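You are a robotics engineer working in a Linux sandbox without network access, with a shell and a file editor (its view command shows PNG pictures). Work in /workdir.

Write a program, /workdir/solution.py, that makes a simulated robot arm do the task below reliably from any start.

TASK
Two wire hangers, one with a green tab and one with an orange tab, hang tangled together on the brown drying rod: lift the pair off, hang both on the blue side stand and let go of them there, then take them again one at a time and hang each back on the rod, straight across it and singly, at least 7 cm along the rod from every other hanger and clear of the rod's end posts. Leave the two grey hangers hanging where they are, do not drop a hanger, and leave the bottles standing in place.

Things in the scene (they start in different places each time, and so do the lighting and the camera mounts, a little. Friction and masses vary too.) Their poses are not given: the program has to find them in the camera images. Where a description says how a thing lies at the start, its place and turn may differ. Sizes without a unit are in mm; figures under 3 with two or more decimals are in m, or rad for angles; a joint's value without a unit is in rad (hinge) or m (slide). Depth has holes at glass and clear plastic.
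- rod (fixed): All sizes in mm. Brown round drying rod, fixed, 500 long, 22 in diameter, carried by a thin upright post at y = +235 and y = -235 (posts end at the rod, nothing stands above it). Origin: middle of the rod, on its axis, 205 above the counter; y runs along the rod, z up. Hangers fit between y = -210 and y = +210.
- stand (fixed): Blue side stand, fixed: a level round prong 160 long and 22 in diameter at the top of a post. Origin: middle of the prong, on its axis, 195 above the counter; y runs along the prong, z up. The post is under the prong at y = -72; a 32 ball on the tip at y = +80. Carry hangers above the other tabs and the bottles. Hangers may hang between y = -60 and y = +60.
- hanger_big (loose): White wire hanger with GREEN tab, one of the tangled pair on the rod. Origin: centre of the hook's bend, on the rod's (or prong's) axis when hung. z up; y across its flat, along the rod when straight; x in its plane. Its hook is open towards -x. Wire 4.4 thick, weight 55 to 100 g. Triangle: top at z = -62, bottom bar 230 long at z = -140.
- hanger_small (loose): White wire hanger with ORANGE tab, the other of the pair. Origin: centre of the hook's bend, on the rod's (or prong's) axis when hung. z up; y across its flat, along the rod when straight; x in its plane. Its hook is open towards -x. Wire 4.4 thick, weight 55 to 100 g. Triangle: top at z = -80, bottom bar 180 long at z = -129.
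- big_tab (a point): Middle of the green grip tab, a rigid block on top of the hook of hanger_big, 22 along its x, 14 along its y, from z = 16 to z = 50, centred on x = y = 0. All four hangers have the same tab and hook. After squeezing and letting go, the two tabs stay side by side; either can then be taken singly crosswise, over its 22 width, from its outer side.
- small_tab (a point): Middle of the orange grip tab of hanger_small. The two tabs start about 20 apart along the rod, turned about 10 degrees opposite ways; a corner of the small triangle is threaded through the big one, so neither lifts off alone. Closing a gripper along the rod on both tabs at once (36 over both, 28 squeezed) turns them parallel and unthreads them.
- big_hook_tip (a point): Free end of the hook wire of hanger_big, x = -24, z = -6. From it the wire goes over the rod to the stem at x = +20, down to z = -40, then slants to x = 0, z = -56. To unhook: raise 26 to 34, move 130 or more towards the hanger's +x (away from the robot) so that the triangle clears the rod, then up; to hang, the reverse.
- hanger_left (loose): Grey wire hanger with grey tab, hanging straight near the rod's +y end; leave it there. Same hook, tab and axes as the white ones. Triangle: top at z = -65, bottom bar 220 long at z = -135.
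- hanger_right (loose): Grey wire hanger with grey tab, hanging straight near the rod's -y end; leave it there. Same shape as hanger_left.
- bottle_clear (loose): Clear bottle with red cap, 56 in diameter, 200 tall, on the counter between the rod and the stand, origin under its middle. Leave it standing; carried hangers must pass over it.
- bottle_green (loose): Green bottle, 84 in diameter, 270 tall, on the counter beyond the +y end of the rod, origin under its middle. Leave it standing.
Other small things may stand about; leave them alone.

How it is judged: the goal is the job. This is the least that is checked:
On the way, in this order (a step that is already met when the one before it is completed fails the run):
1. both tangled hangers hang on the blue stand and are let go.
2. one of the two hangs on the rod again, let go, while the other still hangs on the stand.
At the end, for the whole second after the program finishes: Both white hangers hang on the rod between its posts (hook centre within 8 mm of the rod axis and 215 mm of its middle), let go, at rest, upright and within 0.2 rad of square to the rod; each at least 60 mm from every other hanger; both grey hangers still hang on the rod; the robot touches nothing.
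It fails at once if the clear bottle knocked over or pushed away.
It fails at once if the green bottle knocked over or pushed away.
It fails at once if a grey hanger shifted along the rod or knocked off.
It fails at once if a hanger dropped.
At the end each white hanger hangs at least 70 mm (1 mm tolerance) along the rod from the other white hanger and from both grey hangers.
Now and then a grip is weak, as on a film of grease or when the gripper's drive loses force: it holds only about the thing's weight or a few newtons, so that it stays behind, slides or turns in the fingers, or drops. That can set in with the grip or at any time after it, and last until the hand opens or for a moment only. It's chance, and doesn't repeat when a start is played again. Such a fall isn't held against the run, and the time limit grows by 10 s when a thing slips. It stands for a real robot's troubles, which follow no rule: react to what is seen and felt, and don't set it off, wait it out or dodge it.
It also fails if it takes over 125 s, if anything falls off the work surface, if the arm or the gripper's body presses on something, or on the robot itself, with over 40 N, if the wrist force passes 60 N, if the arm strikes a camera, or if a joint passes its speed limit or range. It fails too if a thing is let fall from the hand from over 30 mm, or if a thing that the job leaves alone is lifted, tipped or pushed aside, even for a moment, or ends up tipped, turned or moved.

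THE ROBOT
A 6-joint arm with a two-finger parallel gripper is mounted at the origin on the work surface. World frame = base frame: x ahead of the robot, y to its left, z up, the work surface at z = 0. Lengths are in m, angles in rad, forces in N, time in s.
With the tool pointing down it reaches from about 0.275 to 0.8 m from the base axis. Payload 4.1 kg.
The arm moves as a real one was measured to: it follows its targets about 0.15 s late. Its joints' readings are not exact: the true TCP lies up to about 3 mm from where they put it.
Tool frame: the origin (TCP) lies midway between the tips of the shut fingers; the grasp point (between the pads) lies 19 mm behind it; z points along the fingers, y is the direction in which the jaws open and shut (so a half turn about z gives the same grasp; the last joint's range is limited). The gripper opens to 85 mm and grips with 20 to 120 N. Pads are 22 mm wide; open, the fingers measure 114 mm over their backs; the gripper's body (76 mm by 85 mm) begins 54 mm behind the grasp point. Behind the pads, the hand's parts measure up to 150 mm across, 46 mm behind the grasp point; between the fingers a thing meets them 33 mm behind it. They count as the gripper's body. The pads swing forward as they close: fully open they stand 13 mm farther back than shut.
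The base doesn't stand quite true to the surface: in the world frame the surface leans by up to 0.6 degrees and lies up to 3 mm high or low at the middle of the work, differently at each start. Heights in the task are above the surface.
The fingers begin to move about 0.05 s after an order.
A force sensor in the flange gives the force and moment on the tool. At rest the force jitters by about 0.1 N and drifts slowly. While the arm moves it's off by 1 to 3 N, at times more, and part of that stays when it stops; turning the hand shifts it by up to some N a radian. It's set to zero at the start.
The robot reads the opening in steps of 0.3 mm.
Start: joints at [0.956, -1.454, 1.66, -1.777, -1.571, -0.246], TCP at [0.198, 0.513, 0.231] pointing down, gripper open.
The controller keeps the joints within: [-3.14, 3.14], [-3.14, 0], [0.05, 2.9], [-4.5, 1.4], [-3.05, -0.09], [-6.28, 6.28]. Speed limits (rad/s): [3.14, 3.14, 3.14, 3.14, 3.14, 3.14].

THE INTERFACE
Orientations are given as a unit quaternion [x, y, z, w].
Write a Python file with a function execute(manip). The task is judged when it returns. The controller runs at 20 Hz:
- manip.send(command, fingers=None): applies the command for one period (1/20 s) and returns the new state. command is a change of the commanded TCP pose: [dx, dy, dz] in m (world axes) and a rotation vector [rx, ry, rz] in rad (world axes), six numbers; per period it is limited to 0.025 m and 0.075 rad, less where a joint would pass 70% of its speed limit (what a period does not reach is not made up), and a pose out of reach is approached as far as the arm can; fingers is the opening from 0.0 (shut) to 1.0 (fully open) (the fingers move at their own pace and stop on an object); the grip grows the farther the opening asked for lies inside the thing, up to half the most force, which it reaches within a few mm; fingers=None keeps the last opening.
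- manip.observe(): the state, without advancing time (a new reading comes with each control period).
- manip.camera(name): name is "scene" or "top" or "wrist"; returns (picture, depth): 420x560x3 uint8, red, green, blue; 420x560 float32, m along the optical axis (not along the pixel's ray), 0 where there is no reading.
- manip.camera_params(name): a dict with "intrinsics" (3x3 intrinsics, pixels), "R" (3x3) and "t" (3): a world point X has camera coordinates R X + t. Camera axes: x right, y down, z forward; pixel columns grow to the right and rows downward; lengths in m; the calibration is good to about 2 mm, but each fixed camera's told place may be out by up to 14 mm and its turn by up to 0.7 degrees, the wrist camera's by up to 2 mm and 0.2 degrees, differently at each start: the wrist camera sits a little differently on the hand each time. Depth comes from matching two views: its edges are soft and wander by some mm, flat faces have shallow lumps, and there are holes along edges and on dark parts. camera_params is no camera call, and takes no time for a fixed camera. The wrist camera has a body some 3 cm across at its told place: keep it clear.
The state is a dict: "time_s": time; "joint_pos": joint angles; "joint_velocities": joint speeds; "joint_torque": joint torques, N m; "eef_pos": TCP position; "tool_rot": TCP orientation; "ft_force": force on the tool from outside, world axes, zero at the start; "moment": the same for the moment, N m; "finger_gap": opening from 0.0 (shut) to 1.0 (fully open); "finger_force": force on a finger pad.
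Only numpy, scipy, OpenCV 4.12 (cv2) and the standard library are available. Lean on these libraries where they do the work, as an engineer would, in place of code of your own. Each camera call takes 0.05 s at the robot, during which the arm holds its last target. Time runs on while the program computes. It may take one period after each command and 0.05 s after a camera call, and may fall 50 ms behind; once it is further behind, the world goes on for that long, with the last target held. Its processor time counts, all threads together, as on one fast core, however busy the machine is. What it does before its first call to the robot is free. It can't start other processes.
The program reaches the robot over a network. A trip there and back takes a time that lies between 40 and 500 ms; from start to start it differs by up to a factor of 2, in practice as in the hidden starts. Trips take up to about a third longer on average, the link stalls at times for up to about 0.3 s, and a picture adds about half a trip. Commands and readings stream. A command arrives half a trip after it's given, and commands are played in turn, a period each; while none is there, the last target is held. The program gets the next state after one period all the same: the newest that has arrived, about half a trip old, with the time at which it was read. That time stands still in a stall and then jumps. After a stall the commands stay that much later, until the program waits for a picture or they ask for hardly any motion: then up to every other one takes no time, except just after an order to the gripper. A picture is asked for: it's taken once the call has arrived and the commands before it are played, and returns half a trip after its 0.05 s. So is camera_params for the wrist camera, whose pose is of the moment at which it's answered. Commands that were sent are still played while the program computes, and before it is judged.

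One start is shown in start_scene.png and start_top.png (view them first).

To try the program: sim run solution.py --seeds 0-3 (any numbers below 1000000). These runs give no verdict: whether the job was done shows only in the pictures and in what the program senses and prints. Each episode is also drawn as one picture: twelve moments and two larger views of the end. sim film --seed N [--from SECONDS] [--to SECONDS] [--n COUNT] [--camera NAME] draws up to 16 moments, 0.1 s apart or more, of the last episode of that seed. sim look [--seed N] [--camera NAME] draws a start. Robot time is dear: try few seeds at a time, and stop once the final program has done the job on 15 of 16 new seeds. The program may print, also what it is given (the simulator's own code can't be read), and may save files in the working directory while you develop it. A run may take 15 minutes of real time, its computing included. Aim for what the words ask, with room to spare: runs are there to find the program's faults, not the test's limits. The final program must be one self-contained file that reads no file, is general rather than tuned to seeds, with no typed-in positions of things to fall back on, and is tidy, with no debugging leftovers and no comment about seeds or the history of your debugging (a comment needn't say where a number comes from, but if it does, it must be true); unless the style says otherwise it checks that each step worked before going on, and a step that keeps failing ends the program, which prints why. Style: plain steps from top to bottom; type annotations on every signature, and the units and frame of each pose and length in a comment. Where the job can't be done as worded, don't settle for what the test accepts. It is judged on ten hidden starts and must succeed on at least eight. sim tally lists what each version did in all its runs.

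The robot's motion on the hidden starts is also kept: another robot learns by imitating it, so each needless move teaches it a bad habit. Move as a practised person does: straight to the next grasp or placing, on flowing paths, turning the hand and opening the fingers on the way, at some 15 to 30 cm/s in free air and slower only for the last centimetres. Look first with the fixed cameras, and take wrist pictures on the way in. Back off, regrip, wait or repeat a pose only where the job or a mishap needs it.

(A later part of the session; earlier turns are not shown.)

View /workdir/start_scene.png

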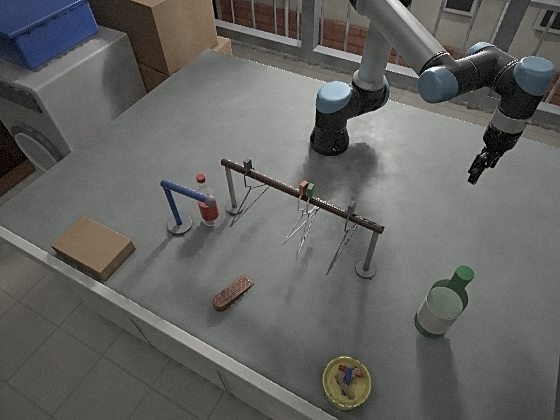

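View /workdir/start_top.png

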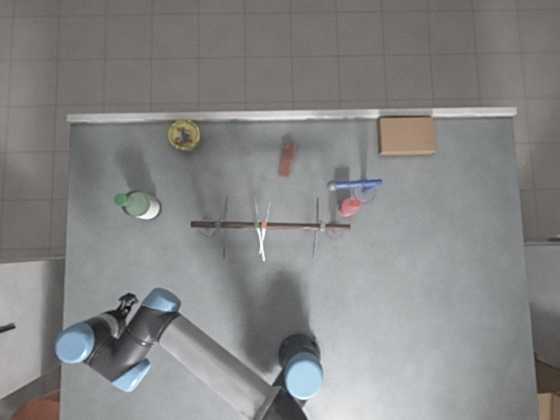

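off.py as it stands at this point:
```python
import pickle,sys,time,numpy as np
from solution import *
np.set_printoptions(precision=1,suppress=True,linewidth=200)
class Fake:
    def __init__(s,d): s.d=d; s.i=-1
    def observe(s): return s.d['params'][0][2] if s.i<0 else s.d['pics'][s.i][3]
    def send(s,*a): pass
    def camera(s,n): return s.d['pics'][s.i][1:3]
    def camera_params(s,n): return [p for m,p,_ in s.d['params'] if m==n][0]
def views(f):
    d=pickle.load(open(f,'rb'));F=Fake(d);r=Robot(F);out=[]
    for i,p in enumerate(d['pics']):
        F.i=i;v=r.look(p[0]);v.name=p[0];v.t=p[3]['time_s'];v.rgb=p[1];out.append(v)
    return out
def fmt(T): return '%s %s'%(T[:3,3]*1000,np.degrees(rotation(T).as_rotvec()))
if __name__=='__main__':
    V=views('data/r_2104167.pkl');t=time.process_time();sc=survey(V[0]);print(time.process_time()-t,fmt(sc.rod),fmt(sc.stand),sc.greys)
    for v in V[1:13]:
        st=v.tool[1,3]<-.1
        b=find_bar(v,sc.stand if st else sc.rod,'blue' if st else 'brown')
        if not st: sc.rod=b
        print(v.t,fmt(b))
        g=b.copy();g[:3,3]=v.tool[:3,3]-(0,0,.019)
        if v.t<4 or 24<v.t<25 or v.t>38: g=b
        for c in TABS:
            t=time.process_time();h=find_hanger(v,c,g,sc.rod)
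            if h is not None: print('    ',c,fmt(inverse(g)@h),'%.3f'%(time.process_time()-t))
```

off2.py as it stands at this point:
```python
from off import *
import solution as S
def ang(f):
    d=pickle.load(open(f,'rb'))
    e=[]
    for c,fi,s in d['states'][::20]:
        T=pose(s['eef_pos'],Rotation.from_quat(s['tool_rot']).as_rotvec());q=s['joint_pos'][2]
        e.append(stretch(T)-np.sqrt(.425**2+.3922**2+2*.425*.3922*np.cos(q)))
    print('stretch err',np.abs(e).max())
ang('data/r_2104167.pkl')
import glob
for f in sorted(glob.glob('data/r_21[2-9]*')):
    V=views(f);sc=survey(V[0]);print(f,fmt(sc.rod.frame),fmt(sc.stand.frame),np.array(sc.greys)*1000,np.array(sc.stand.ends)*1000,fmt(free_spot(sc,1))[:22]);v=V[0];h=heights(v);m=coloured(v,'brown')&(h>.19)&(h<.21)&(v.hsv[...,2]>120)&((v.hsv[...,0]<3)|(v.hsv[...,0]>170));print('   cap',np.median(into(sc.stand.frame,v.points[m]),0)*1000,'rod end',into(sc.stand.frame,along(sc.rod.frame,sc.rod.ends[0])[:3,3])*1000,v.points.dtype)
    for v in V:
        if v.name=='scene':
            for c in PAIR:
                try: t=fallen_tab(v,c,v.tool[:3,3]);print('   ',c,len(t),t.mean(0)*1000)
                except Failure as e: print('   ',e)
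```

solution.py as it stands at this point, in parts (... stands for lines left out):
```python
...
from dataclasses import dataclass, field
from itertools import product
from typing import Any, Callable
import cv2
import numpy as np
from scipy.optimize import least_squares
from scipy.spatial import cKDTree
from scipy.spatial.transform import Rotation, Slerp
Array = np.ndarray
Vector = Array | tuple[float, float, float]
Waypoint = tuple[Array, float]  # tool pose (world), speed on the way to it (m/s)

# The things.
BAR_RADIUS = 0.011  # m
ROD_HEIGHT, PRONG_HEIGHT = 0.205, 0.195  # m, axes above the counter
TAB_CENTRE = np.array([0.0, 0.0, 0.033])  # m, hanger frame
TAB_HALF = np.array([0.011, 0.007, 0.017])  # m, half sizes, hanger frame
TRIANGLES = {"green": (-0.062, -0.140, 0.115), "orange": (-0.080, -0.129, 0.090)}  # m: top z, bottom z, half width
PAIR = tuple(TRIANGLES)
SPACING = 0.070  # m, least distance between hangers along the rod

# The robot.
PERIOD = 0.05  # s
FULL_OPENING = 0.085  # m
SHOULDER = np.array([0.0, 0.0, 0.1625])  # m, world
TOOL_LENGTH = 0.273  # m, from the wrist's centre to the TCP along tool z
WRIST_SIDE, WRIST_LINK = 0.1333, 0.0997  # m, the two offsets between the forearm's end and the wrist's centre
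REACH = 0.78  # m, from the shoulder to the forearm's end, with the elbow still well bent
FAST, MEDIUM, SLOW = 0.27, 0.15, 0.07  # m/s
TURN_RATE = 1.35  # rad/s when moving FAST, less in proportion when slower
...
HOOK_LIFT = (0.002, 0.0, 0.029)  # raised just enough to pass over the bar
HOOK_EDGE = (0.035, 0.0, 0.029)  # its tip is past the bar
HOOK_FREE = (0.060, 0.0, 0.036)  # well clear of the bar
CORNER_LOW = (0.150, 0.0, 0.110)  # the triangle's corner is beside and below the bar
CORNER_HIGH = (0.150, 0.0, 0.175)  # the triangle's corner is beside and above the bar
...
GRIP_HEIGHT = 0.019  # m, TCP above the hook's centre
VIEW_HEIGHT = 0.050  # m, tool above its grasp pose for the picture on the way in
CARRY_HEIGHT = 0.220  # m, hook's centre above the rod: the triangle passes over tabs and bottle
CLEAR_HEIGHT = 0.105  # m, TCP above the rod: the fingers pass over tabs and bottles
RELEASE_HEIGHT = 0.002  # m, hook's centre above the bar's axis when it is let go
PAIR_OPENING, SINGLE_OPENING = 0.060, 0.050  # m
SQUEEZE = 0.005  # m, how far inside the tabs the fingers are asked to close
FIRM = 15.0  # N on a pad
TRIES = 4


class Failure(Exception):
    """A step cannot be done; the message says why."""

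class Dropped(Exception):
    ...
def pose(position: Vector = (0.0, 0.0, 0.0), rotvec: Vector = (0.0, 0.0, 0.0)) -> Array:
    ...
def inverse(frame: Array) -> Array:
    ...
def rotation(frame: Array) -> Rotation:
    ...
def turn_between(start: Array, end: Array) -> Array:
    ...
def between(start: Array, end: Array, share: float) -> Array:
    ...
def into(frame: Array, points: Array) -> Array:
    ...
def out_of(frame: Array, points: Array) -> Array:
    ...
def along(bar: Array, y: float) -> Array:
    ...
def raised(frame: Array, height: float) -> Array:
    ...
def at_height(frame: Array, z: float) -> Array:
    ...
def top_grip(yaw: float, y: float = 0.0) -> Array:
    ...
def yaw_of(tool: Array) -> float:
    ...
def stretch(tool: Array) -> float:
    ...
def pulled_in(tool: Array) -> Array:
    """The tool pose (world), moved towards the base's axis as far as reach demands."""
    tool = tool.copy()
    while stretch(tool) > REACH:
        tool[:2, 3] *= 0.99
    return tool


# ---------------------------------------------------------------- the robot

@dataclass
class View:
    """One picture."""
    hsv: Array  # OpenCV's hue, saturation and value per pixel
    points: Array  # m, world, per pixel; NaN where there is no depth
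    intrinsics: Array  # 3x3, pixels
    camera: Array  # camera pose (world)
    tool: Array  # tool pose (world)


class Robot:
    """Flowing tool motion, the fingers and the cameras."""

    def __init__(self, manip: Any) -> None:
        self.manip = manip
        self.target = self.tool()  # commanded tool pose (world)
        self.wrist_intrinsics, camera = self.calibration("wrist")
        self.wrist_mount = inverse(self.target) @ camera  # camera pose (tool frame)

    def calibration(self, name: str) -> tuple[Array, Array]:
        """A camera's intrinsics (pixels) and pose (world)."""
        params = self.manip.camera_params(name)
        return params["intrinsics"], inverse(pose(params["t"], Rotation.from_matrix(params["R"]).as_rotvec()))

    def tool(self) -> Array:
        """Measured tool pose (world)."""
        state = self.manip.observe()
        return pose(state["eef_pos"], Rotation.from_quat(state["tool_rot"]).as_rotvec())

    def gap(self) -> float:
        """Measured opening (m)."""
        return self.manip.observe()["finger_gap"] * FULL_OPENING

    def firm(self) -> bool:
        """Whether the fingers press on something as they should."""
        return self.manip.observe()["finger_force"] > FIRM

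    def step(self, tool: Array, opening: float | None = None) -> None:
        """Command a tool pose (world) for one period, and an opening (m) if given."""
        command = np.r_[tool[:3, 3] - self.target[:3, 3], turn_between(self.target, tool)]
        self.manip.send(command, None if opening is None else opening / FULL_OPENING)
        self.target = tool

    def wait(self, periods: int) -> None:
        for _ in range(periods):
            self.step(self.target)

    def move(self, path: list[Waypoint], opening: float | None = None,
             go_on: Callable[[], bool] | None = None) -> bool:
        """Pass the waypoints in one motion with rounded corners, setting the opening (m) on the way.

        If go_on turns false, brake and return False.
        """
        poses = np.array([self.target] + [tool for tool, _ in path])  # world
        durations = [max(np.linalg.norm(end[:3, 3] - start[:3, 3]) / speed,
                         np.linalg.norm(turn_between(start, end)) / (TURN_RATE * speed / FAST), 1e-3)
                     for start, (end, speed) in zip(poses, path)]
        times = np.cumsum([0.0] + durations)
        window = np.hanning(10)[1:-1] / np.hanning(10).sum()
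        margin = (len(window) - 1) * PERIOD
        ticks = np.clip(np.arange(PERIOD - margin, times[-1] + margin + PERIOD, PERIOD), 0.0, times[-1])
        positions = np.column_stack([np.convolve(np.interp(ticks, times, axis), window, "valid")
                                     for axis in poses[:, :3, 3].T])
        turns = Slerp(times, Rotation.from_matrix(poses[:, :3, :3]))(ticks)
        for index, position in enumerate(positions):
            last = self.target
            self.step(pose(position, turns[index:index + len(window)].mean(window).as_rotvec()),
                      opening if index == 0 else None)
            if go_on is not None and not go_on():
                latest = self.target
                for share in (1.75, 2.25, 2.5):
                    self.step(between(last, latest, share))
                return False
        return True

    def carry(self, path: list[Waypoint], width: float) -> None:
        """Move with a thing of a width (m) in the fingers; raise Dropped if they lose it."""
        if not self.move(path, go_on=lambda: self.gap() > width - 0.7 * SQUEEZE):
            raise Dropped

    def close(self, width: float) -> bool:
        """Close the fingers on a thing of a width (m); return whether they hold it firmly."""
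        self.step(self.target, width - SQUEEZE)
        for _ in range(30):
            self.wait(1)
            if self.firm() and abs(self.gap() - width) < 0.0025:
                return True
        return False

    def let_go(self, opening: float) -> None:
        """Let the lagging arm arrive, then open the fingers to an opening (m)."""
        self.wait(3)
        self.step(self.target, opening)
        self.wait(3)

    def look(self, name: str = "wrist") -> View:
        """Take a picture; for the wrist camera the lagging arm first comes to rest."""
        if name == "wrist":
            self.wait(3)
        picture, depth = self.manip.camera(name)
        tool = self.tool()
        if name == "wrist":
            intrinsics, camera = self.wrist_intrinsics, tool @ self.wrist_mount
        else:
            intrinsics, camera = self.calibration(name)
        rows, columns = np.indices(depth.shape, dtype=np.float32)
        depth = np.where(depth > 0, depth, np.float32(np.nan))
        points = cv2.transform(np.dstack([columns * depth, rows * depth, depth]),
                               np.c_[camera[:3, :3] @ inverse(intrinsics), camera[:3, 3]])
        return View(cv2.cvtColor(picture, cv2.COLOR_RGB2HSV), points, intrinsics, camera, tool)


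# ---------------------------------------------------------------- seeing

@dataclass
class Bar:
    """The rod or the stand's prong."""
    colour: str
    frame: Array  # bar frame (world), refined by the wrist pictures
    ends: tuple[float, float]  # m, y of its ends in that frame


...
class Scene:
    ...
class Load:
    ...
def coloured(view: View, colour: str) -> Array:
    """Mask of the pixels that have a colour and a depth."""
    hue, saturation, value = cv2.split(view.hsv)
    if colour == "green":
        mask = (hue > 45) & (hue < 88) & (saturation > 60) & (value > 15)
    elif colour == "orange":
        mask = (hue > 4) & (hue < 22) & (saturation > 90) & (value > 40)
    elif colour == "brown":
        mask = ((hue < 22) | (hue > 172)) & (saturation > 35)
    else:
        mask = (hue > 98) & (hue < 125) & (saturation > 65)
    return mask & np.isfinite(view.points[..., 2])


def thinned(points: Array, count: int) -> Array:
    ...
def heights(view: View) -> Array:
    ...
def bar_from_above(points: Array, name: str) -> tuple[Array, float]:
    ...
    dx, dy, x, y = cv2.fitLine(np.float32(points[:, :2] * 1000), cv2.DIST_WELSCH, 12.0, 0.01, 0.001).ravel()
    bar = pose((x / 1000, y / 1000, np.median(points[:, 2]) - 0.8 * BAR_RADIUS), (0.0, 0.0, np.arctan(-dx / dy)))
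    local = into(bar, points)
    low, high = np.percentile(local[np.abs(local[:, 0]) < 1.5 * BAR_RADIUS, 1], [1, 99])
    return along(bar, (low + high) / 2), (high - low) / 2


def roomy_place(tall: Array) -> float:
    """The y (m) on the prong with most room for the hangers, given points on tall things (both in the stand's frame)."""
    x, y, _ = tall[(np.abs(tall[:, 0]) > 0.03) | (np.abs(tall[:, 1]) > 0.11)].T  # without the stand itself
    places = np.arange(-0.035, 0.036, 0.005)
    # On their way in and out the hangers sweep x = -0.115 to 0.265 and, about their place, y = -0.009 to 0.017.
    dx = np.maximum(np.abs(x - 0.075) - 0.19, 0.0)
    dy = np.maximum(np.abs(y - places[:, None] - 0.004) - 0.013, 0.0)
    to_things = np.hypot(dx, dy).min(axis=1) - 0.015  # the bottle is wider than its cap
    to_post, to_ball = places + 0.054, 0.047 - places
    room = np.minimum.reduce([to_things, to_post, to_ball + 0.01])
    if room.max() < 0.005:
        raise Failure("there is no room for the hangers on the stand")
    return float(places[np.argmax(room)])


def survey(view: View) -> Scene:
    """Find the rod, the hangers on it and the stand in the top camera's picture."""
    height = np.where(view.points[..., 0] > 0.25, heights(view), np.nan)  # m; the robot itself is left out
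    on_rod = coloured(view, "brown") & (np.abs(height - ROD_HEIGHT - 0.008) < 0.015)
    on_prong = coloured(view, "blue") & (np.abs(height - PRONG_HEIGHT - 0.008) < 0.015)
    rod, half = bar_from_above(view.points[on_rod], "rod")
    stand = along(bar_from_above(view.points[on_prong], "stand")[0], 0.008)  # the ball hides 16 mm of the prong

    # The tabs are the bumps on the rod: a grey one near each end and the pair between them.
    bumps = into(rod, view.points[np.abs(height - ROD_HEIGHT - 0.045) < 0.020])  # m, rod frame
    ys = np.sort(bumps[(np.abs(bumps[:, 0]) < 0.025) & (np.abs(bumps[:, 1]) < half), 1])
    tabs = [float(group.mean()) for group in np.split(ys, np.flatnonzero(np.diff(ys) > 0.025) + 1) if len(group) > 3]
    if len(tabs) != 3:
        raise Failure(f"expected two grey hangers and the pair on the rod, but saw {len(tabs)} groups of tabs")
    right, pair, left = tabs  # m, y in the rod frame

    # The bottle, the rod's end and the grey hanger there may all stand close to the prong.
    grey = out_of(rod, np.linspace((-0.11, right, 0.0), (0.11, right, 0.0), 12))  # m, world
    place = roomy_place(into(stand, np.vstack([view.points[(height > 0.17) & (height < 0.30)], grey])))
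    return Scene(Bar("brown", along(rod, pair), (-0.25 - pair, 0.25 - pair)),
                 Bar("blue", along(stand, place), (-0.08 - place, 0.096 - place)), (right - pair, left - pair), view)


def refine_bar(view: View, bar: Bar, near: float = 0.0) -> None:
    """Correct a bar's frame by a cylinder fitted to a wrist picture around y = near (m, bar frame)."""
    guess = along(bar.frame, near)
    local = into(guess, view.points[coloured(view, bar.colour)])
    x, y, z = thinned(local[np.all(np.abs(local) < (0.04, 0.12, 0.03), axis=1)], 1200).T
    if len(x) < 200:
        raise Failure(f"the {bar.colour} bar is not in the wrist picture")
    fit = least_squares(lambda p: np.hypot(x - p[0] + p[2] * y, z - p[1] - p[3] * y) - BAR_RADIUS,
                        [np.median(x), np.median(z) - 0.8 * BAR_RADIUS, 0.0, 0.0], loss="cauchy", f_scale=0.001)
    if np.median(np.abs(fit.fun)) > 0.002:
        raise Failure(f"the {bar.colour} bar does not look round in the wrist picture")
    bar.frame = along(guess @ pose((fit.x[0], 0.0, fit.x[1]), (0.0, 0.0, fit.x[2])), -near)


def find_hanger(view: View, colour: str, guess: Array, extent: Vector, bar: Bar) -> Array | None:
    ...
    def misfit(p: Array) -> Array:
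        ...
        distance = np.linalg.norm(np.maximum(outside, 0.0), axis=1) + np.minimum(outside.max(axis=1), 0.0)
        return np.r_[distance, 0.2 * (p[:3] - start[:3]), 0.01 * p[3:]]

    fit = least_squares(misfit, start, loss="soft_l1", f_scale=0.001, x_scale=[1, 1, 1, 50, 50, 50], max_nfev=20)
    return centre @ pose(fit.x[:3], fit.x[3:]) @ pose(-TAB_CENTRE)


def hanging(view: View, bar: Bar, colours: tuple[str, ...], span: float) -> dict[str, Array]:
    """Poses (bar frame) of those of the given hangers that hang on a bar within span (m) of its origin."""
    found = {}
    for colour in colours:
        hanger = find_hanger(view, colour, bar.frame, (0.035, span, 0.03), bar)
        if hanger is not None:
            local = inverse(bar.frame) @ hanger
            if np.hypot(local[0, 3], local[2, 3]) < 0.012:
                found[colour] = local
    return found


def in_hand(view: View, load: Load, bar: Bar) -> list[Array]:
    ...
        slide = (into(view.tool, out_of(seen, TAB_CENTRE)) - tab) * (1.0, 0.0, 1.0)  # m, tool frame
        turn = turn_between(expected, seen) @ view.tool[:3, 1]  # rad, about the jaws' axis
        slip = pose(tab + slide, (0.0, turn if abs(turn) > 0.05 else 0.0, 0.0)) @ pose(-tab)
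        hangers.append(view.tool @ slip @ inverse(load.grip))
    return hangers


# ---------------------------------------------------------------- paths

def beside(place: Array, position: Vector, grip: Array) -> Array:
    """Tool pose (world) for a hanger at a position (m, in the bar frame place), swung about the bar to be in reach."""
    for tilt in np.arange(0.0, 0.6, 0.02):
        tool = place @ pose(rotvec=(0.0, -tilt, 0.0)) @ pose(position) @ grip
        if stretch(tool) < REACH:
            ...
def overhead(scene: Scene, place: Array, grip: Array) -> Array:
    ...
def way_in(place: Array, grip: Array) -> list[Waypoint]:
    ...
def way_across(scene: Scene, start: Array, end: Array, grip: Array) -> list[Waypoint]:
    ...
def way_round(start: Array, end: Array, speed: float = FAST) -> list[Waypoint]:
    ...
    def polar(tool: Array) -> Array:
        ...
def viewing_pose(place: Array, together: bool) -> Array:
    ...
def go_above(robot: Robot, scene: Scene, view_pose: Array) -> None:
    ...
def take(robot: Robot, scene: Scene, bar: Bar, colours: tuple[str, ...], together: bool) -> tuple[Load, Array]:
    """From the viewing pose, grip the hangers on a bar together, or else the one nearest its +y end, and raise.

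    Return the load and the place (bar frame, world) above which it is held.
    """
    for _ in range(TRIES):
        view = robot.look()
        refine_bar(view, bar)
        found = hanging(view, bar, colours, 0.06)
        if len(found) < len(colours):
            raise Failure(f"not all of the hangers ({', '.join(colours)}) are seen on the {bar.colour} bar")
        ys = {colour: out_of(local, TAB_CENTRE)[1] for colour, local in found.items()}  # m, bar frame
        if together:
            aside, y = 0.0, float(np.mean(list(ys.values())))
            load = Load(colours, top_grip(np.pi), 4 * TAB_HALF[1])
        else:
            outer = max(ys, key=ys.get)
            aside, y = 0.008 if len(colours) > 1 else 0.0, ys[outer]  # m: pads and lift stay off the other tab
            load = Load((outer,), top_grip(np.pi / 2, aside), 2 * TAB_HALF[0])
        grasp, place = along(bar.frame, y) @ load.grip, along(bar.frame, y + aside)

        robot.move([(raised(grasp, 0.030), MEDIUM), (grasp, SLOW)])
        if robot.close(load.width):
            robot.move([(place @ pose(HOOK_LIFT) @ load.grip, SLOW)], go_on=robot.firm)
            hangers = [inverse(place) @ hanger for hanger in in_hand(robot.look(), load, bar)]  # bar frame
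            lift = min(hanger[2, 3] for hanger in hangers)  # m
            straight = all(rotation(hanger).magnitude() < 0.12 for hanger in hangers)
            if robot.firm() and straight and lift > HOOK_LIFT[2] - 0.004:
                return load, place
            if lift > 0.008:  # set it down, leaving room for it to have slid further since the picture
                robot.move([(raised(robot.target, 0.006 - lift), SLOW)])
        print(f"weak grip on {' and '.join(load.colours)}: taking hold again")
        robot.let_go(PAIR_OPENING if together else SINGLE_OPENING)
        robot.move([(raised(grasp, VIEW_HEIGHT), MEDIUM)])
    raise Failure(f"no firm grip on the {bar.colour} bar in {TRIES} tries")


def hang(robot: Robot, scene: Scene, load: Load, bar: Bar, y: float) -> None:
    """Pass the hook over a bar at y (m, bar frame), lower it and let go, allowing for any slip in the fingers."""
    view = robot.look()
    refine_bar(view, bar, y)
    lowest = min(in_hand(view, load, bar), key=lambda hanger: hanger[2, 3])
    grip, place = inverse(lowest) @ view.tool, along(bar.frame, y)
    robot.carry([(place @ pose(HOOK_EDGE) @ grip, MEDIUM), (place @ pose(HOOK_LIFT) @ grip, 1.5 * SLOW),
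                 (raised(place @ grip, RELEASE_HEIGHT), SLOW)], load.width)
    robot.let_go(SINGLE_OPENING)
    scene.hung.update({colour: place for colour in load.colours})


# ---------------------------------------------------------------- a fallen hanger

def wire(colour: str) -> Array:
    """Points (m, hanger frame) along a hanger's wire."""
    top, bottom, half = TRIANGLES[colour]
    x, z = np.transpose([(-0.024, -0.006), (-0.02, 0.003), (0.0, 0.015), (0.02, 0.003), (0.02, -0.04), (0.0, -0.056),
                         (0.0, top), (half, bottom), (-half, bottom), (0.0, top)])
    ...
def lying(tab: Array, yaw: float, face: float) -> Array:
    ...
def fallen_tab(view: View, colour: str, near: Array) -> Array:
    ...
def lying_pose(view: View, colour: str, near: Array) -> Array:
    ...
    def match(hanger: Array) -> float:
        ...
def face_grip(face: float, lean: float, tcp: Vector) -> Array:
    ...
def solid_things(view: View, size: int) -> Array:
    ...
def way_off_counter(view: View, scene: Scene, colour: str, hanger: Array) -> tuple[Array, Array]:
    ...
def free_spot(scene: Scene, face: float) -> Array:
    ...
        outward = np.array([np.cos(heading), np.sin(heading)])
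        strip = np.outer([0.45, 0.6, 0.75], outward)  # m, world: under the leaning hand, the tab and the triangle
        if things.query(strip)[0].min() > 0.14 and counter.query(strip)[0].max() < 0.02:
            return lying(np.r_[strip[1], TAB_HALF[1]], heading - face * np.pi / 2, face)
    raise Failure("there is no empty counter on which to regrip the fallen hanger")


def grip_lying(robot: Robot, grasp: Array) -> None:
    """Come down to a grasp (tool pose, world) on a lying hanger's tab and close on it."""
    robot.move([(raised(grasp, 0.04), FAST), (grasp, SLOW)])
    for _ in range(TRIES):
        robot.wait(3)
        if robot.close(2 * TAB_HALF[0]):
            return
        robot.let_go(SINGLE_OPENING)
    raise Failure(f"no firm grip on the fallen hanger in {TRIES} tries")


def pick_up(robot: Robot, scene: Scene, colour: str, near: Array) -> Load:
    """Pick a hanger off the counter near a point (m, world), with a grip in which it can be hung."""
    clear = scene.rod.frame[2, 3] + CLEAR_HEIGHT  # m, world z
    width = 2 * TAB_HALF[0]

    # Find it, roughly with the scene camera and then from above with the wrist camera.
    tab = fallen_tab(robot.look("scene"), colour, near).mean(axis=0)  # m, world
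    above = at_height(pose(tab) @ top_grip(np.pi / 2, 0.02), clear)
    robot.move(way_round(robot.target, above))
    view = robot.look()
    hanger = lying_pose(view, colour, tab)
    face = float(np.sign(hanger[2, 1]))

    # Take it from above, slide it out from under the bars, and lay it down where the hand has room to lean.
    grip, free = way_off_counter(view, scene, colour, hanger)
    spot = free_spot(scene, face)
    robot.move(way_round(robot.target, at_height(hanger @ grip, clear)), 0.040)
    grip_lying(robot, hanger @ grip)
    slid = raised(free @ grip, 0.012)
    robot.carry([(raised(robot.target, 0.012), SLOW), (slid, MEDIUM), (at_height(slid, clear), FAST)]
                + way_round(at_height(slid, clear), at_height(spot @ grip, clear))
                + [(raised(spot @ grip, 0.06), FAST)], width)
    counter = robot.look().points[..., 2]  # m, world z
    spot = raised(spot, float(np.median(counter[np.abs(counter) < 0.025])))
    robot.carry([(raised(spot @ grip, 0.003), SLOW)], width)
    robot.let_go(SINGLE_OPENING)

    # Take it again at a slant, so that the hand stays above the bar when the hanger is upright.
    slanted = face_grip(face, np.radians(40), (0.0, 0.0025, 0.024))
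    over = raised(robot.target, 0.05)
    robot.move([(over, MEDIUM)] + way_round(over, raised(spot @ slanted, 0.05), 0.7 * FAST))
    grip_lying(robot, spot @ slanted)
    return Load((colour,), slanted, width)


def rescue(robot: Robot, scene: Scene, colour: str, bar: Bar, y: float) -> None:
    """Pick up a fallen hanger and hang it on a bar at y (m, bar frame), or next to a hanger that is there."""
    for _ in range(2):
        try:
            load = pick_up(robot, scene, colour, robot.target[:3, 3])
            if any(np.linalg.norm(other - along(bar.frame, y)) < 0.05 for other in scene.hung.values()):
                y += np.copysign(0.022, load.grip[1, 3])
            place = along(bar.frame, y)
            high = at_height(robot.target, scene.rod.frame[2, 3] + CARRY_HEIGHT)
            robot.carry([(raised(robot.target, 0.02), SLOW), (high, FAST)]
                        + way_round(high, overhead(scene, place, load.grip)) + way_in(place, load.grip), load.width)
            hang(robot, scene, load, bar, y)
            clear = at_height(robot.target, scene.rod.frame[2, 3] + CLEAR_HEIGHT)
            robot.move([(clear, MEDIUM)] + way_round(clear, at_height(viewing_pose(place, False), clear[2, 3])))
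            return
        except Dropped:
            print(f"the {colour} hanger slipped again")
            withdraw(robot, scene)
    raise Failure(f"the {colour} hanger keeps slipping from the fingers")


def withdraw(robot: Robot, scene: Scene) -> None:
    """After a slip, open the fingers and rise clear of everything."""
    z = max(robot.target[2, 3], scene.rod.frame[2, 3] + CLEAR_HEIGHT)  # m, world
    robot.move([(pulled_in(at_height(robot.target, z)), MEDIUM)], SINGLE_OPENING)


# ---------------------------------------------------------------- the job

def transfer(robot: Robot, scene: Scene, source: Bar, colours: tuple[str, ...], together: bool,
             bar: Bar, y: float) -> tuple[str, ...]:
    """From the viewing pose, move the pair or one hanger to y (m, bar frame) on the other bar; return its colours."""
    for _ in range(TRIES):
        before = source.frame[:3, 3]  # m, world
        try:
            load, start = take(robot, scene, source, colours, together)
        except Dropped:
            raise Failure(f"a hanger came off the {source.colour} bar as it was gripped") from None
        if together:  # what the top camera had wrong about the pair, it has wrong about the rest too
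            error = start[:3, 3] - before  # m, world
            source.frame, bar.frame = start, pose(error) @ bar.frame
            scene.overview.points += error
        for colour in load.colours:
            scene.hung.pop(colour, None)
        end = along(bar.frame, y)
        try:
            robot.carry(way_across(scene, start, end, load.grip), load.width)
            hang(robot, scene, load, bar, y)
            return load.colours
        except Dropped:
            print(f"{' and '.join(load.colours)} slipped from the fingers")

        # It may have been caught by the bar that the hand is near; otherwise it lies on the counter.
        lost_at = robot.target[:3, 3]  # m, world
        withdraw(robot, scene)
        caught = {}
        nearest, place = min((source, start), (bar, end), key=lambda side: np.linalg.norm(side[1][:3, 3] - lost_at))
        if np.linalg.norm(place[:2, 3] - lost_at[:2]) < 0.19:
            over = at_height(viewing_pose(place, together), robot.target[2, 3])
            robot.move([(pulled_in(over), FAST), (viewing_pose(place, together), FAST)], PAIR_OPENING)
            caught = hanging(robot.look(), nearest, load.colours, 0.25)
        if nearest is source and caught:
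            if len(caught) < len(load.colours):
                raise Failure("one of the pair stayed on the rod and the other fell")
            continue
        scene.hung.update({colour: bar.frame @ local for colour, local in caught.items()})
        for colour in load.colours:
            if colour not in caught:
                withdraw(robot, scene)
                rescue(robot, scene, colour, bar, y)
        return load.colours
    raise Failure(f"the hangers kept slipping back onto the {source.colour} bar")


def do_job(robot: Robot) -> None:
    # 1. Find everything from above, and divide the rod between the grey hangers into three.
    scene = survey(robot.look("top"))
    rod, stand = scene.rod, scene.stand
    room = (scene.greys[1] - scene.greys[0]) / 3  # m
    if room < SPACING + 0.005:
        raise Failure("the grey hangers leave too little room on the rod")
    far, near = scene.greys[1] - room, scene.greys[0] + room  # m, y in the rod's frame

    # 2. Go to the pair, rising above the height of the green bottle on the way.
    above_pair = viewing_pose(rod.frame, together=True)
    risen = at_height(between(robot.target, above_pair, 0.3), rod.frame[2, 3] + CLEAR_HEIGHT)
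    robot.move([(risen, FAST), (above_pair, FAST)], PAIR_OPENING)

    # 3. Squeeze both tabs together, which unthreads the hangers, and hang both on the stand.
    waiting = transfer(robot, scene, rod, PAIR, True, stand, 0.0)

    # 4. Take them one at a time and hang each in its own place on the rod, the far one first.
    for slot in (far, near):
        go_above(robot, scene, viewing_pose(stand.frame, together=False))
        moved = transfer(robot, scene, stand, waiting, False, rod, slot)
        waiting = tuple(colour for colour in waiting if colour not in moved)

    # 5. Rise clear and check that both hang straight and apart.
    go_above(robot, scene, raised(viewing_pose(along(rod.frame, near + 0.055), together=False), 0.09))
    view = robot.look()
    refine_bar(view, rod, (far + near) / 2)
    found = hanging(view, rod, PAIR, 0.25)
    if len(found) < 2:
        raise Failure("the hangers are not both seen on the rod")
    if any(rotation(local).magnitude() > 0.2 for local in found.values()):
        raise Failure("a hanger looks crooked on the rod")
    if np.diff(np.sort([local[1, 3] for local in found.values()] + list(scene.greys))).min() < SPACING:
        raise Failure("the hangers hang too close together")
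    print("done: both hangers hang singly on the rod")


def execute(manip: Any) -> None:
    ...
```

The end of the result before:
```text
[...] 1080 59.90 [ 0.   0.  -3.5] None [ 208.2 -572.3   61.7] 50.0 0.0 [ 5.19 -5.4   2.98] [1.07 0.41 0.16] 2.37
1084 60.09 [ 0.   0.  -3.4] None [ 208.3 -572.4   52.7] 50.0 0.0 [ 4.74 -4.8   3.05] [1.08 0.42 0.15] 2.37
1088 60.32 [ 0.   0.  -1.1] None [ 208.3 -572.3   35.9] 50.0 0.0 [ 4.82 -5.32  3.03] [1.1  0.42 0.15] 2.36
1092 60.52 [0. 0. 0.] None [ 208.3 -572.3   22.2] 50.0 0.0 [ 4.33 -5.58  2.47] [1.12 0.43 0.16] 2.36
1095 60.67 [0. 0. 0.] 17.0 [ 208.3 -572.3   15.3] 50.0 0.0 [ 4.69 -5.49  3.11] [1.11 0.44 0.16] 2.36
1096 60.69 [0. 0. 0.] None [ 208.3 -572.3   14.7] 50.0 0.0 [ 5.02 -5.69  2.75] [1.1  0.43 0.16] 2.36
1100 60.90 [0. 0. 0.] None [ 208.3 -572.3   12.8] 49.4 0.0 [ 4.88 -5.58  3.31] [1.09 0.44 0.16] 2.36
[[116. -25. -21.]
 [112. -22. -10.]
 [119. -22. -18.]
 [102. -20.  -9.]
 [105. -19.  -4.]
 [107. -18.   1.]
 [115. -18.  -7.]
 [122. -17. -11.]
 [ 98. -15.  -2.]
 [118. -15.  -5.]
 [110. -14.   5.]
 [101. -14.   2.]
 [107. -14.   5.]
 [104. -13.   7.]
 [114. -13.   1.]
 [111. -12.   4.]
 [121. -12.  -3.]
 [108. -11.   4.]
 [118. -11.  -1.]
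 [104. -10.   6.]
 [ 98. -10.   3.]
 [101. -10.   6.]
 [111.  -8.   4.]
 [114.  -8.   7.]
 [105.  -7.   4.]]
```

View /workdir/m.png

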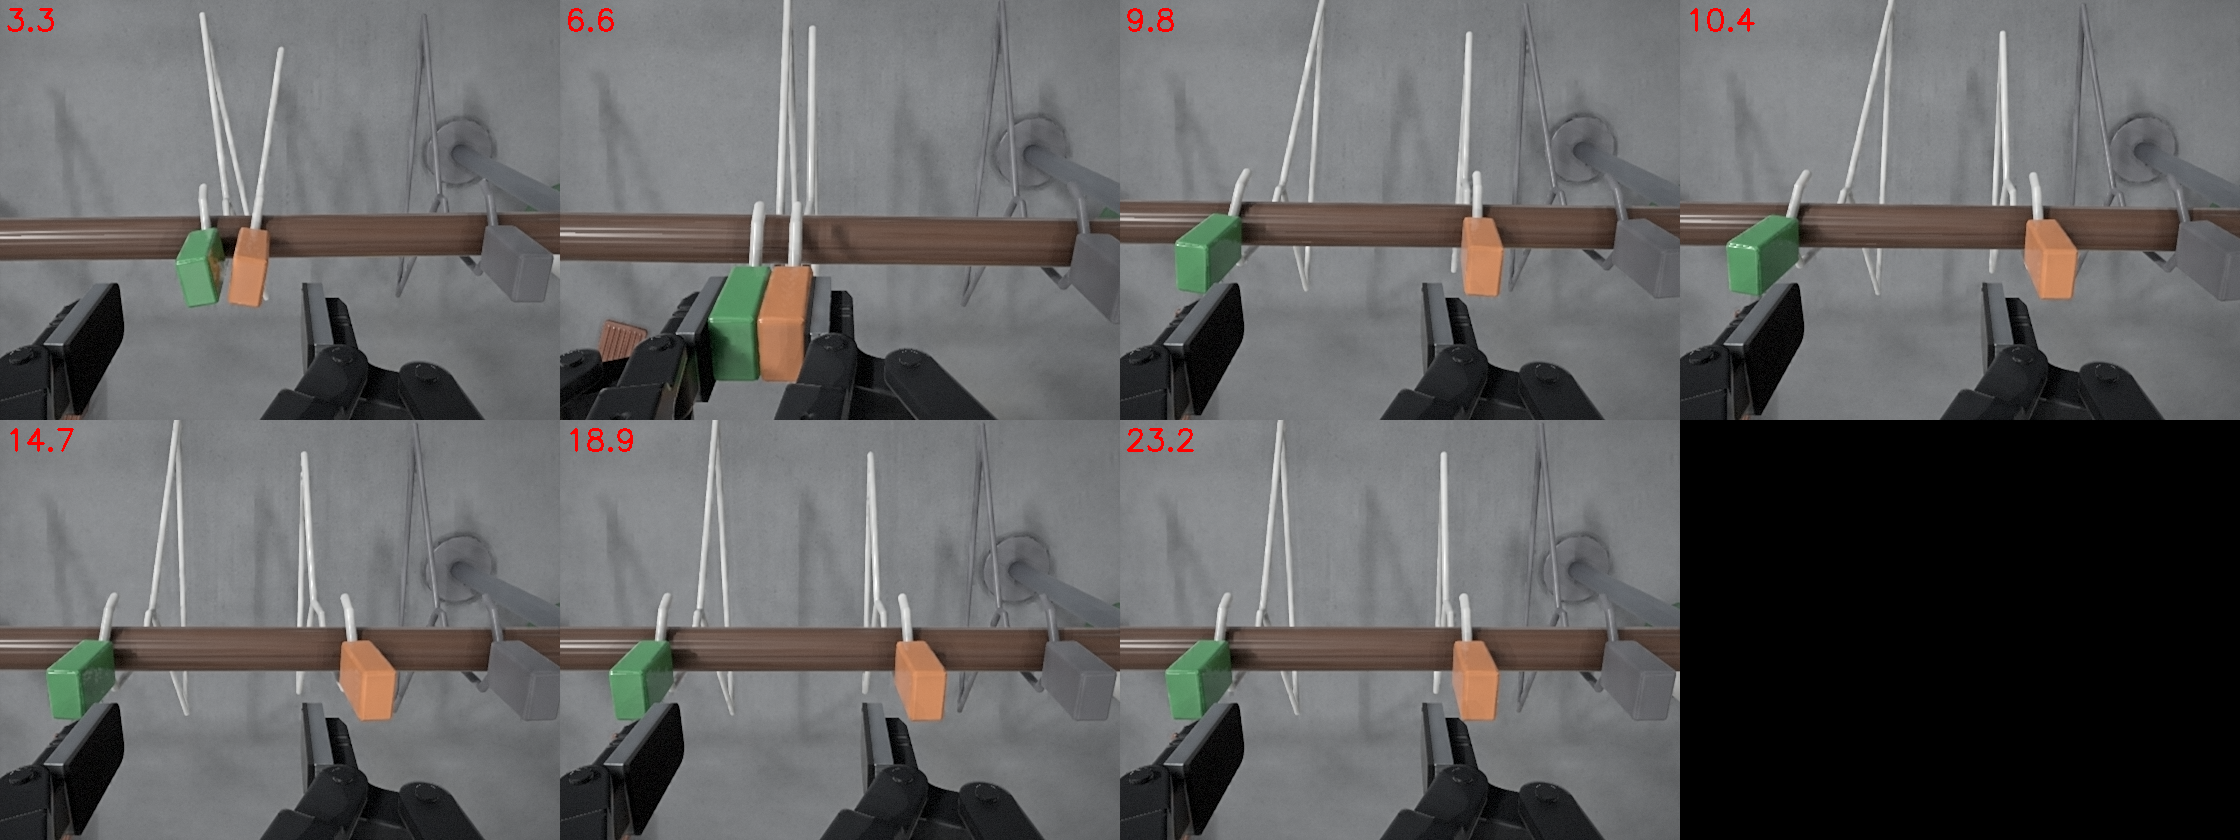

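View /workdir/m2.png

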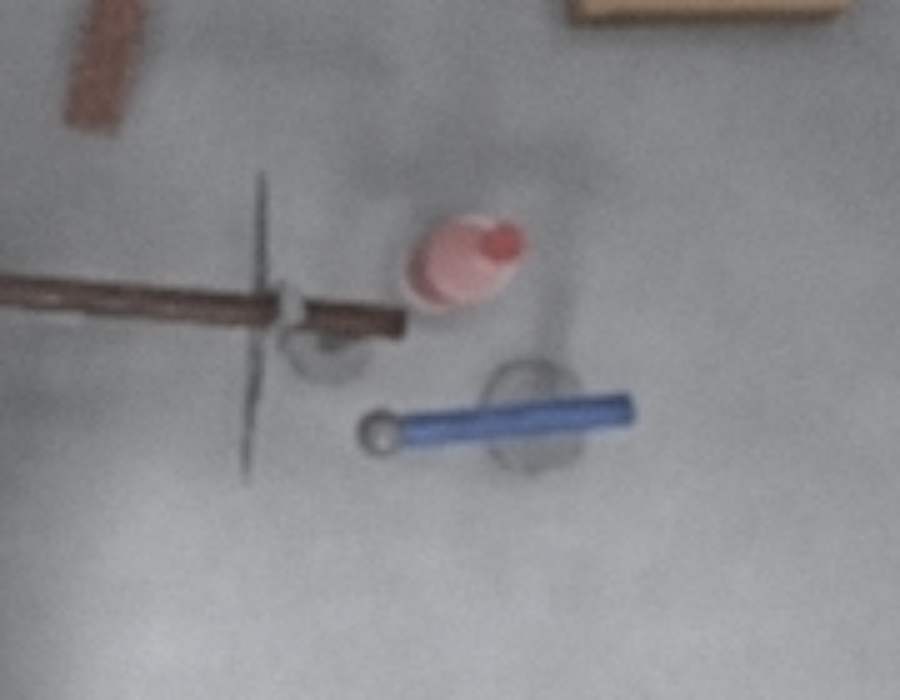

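```bash
cd /workdir; python3 - <<'E'
s=open('solution.py').read()
def rep(a,b):
    global s
    assert s.count(a)==1,a
    s=s.replace(a,b)
def cut(a,b,new):
    global s
    i=s.index(a);j=s.index(b,i);s=s[:i]+new+s[j:]
rep("FIRM = 15.0  # N on a pad","FIRM = 40.0  # N on a pad; a sound grip gives 60")
rep("PAIR = tuple(TRIANGLES)","PAIR = tuple(TRIANGLES)\nBOTTLE_RADIUS, BOTTLE_HEIGHT = 0.028, 0.200  # m, the clear bottle")
rep('''    ends: tuple[float, float]  # m, y of its ends in that frame
''','''    ends: tuple[float, float]  # m, y of its ends in that frame
    span: float  # m, how far from that frame's origin white hangers are looked for
''')
rep('''    elif colour == "brown":''','''    elif colour == "red":
        mask = ((hue < 4) | (hue > 172)) & (saturation > 75)
    elif colour == "brown":''')
cut("def roomy_place","def survey",'''def roomy_place(bottle: Array, rack: Array) -> float:
    """The y on the prong with most room for the hangers, from the bottle's cap and points on the rod's end.

    All are in m, in the stand's frame.
    """
    places = np.arange(-0.048, 0.0481, 0.001)

    def distance(points: Array) -> Array:
        # On their way in and out the hangers sweep x = -0.115 to 0.265 and, about their place, y = -0.010 to 0.013.
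        dx = np.maximum(np.abs(points[:, 0] - 0.075) - 0.19, 0.0)
        dy = np.maximum(np.abs(points[:, 1] - places[:, None] - 0.0015) - 0.0115, 0.0)
        return np.hypot(dx, dy).min(axis=1)

    to_post, to_ball = places + 0.054, 0.051 - places  # these are fixed, so they get the smaller share of the room
    room = np.minimum.reduce([distance(bottle[None]) - BOTTLE_RADIUS, distance(rack), 1.5 * to_post, 2.0 * to_ball])
    if room.max() < 0.002:
        raise Failure("there is no room for the hangers on the stand")
    return float(places[np.argmax(room)])


''')
cut("    # The bottle, the rod's end and","def refine_bar",'''    # The bottle, the rod's end and the grey hanger there may all stand close to the prong.
    cap = view.points[coloured(view, "red") & (np.abs(height - BOTTLE_HEIGHT) < 0.012)]
    cap = cap[np.any(np.abs(into(rod, cap)[:, :2]) > (0.015, min(half, 0.245)), axis=1)]
    if len(cap) < 8:
        raise Failure("the clear bottle's cap is not seen from above")
    rack = np.vstack([view.points[on_rod], out_of(rod, np.linspace((-0.11, right, 0.0), (0.11, right, 0.0), 12))])
    place = roomy_place(into(stand, np.median(cap, axis=0)), into(stand, rack))
    return Scene(Bar("brown", along(rod, pair), (-0.25 - pair, 0.25 - pair), 0.25),
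                 Bar("blue", along(stand, place), (-0.08 - place, 0.096 - place), 0.06),
                 (right - pair, left - pair), view)


''')
cut("def hanging(","# ---------------------------------------------------------------- paths",'''def hanging(view: View, bar: Bar, colours: tuple[str, ...]) -> dict[str, Array]:
    """Poses (bar frame) of those of the given hangers that hang on a bar."""
    found = {}
    for colour in colours:
        hanger = find_hanger(view, colour, bar.frame, (0.035, bar.span, 0.03), bar)
        if hanger is not None:
            local = inverse(bar.frame) @ hanger
            if np.hypot(local[0, 3], local[2, 3]) < 0.012:
                found[colour] = local
    return found


def tabs_along(view: View, bar: Bar, colours: tuple[str, ...]) -> dict[str, float]:
    """The y (m, bar frame) of the tabs of hangers that must all hang on a bar."""
    found = hanging(view, bar, colours)
    if len(found) < len(colours):
        raise Failure(f"not all of the hangers ({', '.join(colours)}) are seen on the {bar.colour} bar")
    return {colour: float(out_of(local, TAB_CENTRE)[1]) for colour, local in found.items()}


def anchor(view: View, scene: Scene) -> None:
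    """Move the whole scene by the top camera's error, as a wrist picture of the pair shows it."""
    told = scene.rod.frame[:3, 3]  # m, world
    refine_bar(view, scene.rod)
    scene.rod.frame = along(scene.rod.frame, float(np.mean(list(tabs_along(view, scene.rod, PAIR).values()))))
    error = scene.rod.frame[:3, 3] - told  # m, world
    scene.stand.frame = pose(error) @ scene.stand.frame
    scene.overview.points += error


def in_hand(view: View, load: Load, bar: Bar) -> list[Array]:
    """Poses (world) of the hangers seen at the fingers, which can only slide and turn in the plane of the pads."""
    expected = view.tool @ inverse(load.grip)
    tab = out_of(inverse(load.grip), TAB_CENTRE)  # m, tool frame
    hangers = []
    for colour in load.colours:
        seen = find_hanger(view, colour, expected, (0.04, 0.035, 0.05), bar)
        if seen is not None:
            slide = (into(view.tool, out_of(seen, TAB_CENTRE)) - tab) * (1.0, 0.0, 1.0)  # m, tool frame
            turn = turn_between(expected, seen) @ view.tool[:3, 1]  # rad, about the jaws' axis
            slip = pose(tab + slide, (0.0, turn if abs(turn) > 0.05 else 0.0, 0.0)) @ pose(-tab)
            hangers.append(view.tool @ slip @ inverse(load.grip))
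    return hangers


''')
cut("def take(","# ---------------------------------------------------------------- a fallen",'''def take(robot: Robot, view: View, bar: Bar, colours: tuple[str, ...], together: bool) -> tuple[Load, Array]:
    """From the pose of a wrist picture, grip hangers on a bar and raise them.

    Both are taken if they are wanted together and hang close enough; otherwise the one nearest the +y end is.
    Return the load and the place (bar frame, world) above which it is held.
    """
    for _ in range(TRIES):
        refine_bar(view, bar)
        ys = tabs_along(view, bar, colours)
        apart = max(ys.values()) - min(ys.values())  # m
        if together and len(colours) == 2 and apart < 0.036:
            y, aside, opening = min(ys.values()) + apart / 2, 0.0, PAIR_OPENING  # m
            load = Load(colours, top_grip(np.pi), 4 * TAB_HALF[1])
        else:
            outer = max(ys, key=ys.get)
            y, aside, opening = ys[outer], 0.008 if len(colours) > 1 else 0.0, SINGLE_OPENING  # m: off the other tab
            load = Load((outer,), top_grip(np.pi / 2, aside), 2 * TAB_HALF[0])
        grasp, place = along(bar.frame, y) @ load.grip, along(bar.frame, y + 0.4 * aside)

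        robot.move([(raised(grasp, 0.035), MEDIUM), (grasp, SLOW)], opening)
        if robot.close(load.width):
            robot.move([(place @ pose(HOOK_LIFT) @ load.grip, SLOW)], go_on=robot.firm)
            hangers = [inverse(place) @ hanger for hanger in in_hand(robot.look(), load, bar)]  # bar frame
            lift = min(hanger[2, 3] for hanger in hangers) if len(hangers) == len(load.colours) else 0.0  # m
            straight = all(rotation(hanger).magnitude() < 0.12 for hanger in hangers)
            if robot.firm() and straight and lift > HOOK_LIFT[2] - 0.004:
                return load, place
            if lift > 0.008:  # set it down, leaving room for it to have slid further since the picture
                robot.move([(raised(robot.target, 0.006 - lift), SLOW)])
        print(f"weak grip on {' and '.join(load.colours)}: taking hold again")
        robot.let_go(opening)
        robot.move([(raised(grasp, VIEW_HEIGHT), MEDIUM)])
        view = robot.look()
    raise Failure(f"no firm grip on the {bar.colour} bar in {TRIES} tries")


def hang(robot: Robot, scene: Scene, load: Load, bar: Bar, y: float) -> None:
    """Pass the hook over a bar at y (m, bar frame), lower it and let go, allowing for any slip in the fingers."""
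    view = robot.look()
    refine_bar(view, bar, y)
    hangers = in_hand(view, load, bar)
    if len(hangers) < len(load.colours):
        raise Dropped
    grip, place = inverse(min(hangers, key=lambda hanger: hanger[2, 3])) @ view.tool, along(bar.frame, y)
    robot.carry([(place @ pose(HOOK_EDGE) @ grip, MEDIUM), (place @ pose(HOOK_LIFT) @ grip, 1.5 * SLOW),
                 (raised(place @ grip, RELEASE_HEIGHT), SLOW)], load.width)
    robot.let_go(SINGLE_OPENING)
    scene.hung.update({colour: place for colour in load.colours})


''')
cut("def grip_lying","def pick_up",'''def grip_lying(robot: Robot, grasp: Array) -> None:
    """Come down to a grasp (tool pose, world) on a lying hanger's tab, close on it and raise it off the counter."""
    robot.move([(raised(grasp, 0.04), FAST), (grasp, SLOW)])
    for _ in range(TRIES):
        robot.wait(3)
        if robot.close(2 * TAB_HALF[0]):
            if robot.move([(raised(grasp, 0.012), SLOW / 2)], go_on=robot.firm):
                return
            robot.move([(raised(grasp, 0.004), SLOW)])
        robot.let_go(SINGLE_OPENING)
        robot.move([(grasp, SLOW)])
    raise Failure(f"no firm grip on the fallen hanger in {TRIES} tries")


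''')
rep("[(raised(robot.target, 0.012), SLOW), (slid, MEDIUM),","[(slid, MEDIUM),")
cut('''    """Pick up a fallen hanger and hang''','''            high =''','''    """Pick up a fallen hanger and hang it on a bar at y (m, bar frame)."""
    for _ in range(2):
        try:
            load = pick_up(robot, scene, colour, robot.target[:3, 3])
            place = along(bar.frame, y)
''')
rep('''[(raised(robot.target, 0.02), SLOW), (high, FAST)]
                        + way_round(high, overhead(scene, place, load.grip)) + way_in(place, load.grip), load.width)''','''[(high, FAST)] + way_round(high, overhead(scene, place, load.grip)) + way_in(place, load.grip),
                        load.width)''')
cut("def transfer(","    # 2. Go to",'''def transfer(robot: Robot, scene: Scene, view: View, colours: tuple[str, ...], source: Bar, bar: Bar,
             slot: float = 0.0) -> tuple[str, ...]:
    """From the pose of a wrist picture, move what one grip takes of the given hangers to the other bar.

    They go to y = slot (m, bar frame). Return the colours of the hangers that are still to be moved.
    """
    to_stand = bar is scene.stand
    # Hangers that a slip has parted reach the stand one by one, and are hung side by side there.
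    own = {colour: slot + (side if to_stand else 0.0) for colour, side in zip(PAIR, (0.012, -0.012))}  # m, bar frame
    for _ in range(TRIES):
        load, start = take(robot, view, source, colours, together=to_stand)
        left = tuple(colour for colour in colours if colour not in load.colours)
        y = float(np.mean([own[colour] for colour in load.colours]))
        end = along(bar.frame, y)
        for colour in load.colours:
            scene.hung.pop(colour, None)
        try:
            robot.carry(way_across(scene, start, end, load.grip), load.width)
            hang(robot, scene, load, bar, y)
            return left
        except Dropped:
            print(f"{' and '.join(load.colours)} slipped from the fingers")

        # The bar that the hand is near may have caught it; otherwise it lies on the counter.
        lost_at = robot.target[:3, 3]  # m, world
        withdraw(robot, scene)
        caught = {}
        nearest, place = min((source, start), (bar, end), key=lambda side: np.linalg.norm(side[1][:3, 3] - lost_at))
        if np.linalg.norm(place[:2, 3] - lost_at[:2]) < 0.19:
            above = viewing_pose(place, together=len(load.colours) == 2)
            robot.move([(pulled_in(at_height(above, robot.target[2, 3])), FAST), (above, FAST)])
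            view = robot.look()
            caught = hanging(view, nearest, load.colours)
        if nearest is source and len(caught) == len(load.colours):
            continue
        scene.hung.update({colour: nearest.frame @ local for colour, local in caught.items()})
        for colour in load.colours:
            if colour not in caught:
                withdraw(robot, scene)
                rescue(robot, scene, colour, bar, own[colour])
        return left + (tuple(caught) if nearest is source else ())
    raise Failure(f"the hangers kept slipping back onto the {source.colour} bar")


def do_job(robot: Robot) -> None:
    # 1. Find everything from above, and divide the rod between the grey hangers into three.
    scene = survey(robot.look("top"))
    rod, stand = scene.rod, scene.stand
    room = (scene.greys[1] - scene.greys[0]) / 3  # m
    if room < SPACING + 0.005:
        raise Failure("the grey hangers leave too little room on the rod")
    far, near = scene.greys[1] - room, scene.greys[0] + room  # m, y in the rod's frame

''')
cut("    # 3. Squeeze","    # 5. Rise",'''    view = robot.look()
    anchor(view, scene)

    # 3. Squeeze both tabs together, which unthreads the hangers, and hang both on the stand.
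    left = transfer(robot, scene, view, PAIR, rod, stand)
    if left:  # a slip has parted the pair
        go_above(robot, scene, viewing_pose(rod.frame, together=True))
        transfer(robot, scene, robot.look(), left, rod, stand)

    # 4. Take them one at a time and hang each in its own place on the rod, the far one first.
    left = PAIR
    for slot in (far, near):
        go_above(robot, scene, viewing_pose(stand.frame, together=False))
        left = transfer(robot, scene, robot.look(), left, stand, rod, slot)

''')
rep("PAIR_OPENING)\n\n    view = robot.look()","PAIR_OPENING)\n    view = robot.look()")
rep("hanging(view, rod, PAIR, 0.25)","hanging(view, rod, PAIR)")
open('solution.py','w').write(s)
E
cat > off3.py <<'E'
from off import *
import solution as S,glob
rp=S.roomy_place;last={}
def r2(b,r):
    last['b']=b;last['r']=r[np.argmin(r[:,1])];last['p']=rp(b,r);return last['p']
S.roomy_place=r2
seen=set()
for f in sorted(glob.glob('data/r_2[12]*')):
    if f.endswith('2104167.pkl'): continue
    V=views(f);key=round(float(V[0].camera[0,3]),5)
    if key in seen: continue
    sc=survey(V[0]);o='%s cap %s rodend %s place %.0f'%(f[7:14],last['b'][:2]*1000,last['r'][:2]*1000,last['p']*1000)
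    if len(V)>3 and V[3].name=='wrist' and V[3].tool[1,3]<-.2:
        seen.add(key)
        anchor(V[1],sc);v=V[3];pre=sc.stand.frame;refine_bar(v,sc.stand);mid=along(sc.stand.frame,-last['p'])
        L=into(mid,v.points[coloured(v,'blue')]);L=L[(abs(L[:,0])<.012)&(L[:,2]>.004)&(L[:,2]<.014)]
        o+=' | err '+fmt(inverse(pre)@sc.stand.frame)+' ends %s'%(np.percentile(L[:,1],[.2,99.8])*1000)
        for v in V[3:]:
            if v.name!='wrist':continue
            C=into(mid,v.points[coloured(v,'red')]);C=C[(abs(C[:,2]-.005)<.004)&(v.hsv[coloured(v,'red')][:,2]>110)&(np.linalg.norm(C[:,:2]-last['b'][:2],axis=1)<.03)]
            if len(C)>1000: o+=' wcap %s %d'%(np.array(cv2.minEnclosingCircle(np.float32(C[:,:2]).copy())[0])*1000,len(C));break
    print(o)
E
OMP_NUM_THREADS=1 python3 off3.py
```

```text
2129037 cap [-119.2  -54.6] rodend [-118.9  -64.2] place 28 | err [-3.2  0.   4.2] [0.  0.  0.7] ends [-80.4  66.7]
2129324 cap [ 64.  178.2] rodend [ 67.4 172.4] place 6 | err [1.1 0.  0.9] [0.  0.  0.6] ends [-79.6  67.8]
2129987 cap [133.8 155.4] rodend [134.8 148.2] place 6 | err [-1.   0.  -0.1] [ 0.   0.  -1.3] ends [-83.8  62.6] wcap [132.2 151. ] 1342
2129992 cap [-93.5  95.5] rodend [70.9 43.6] place -20 | err [-4.   0.  -2.5] [0.  0.  0.8] ends [-79.4  66.8]
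2141244 cap [-86.6 125.3] rodend [-87.6 120.6] place 1 | err [-0.8  0.   0.3] [ 0.   0.  -1.5] ends [-84.2  62.7]
2141425 cap [111.4 267.6] rodend [115.  259.7] place 6 | err [-7.7  0.  -2. ] [0.  0.  0.7] ends [-81.3  65.6]
2141801 cap [73.2 58.4] rodend [73.6 49.3] place -25 | err [-1.  -0.   0.2] [ 0.   0.  -0.2] ends [-77.9  68.7] wcap [73.2 53.9] 2251
2141904 cap [  4.7 116. ] rodend [-3.5 93.2] place -2 | err [-11.7   0.   -6.5] [0.  0.  0.6] ends [-77.1  69.8] wcap [  9.9 109.9] 2838
2144652 cap [61.2 60.4] rodend [63.5 57. ] place -25 | err [-0.5  0.  -0.9] [0. 0. 1.] ends [-76.4  70.3] wcap [64.2 59.1] 2149
2144713 cap [-78.  217.8] rodend [-75.6 211. ] place 6 | err [-0.7  0.   7.1] [0. 0. 0.] ends [-77.  69.]
2144940 cap [ 47.2 160.2] rodend [ 47.4 156.4] place 6 | err [-2.   0.   3.1] [ 0.   0.  -1.2] ends [-78.2  69.5]
2144956 cap [206.7 100.5] rodend [209.7  92.8] place -8 | err [-5.1 -0.  -0.6] [ 0.   0.  -0.3] ends [-78.2  68.8]
2148319 cap [ 78.8 188.9] rodend [ 79.1 179.9] place 6
2148381 cap [ 67.6 190.7] rodend [ 65.8 181.6] place 6
2149212 cap [105.3 189.5] rodend [103.8 183.8] place 6 | err [-4.3 -0.  -7.4] [ 0.   0.  -0.4] ends [-77.   69.8]
2149335 cap [ 34.8 159.2] rodend [ 34.9 146. ] place 6 | err [-6.   0.   2.2] [ 0.   0.  -1.6] ends [-77.4  68.6]
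2150125 cap [ 20. 184.] rodend [ 25.3 175.9] place 6 | err [-1.8  0.   0.8] [0. 0. 0.] ends [-76.6  69. ]
2150539 cap [ 87.9 236.6] rodend [ 95.2 232.3] place 6 | err [-2.  0.  6.] [ 0.   0.  -1.3] ends [-77.2  69.5]
2194178 cap [ 67.6 190.7] rodend [ 65.8 181.6] place 6
2213101 cap [ 67.6 190.7] rodend [ 65.8 181.6] place 6
2229266 cap [-58.9 101.4] rodend [-62.8  92.9] place -8 | err [-5.9 -0.   1.5] [ 0.   0.  -1.2] ends [-73.2  74.2] wcap [-62.1 103.4] 2622
2239646 cap [260.2  29.4] rodend [262.6  23.1] place -37 | err [-3.3  0.  -5.1] [ 0.   0.  -0.1] ends [-73.5  73.3]
2240324 cap [108.   -7.7] rodend [104.  -13.1] place 40
2242844 cap [-77.1 112.4] rodend [-81.1 104.3] place -4
```

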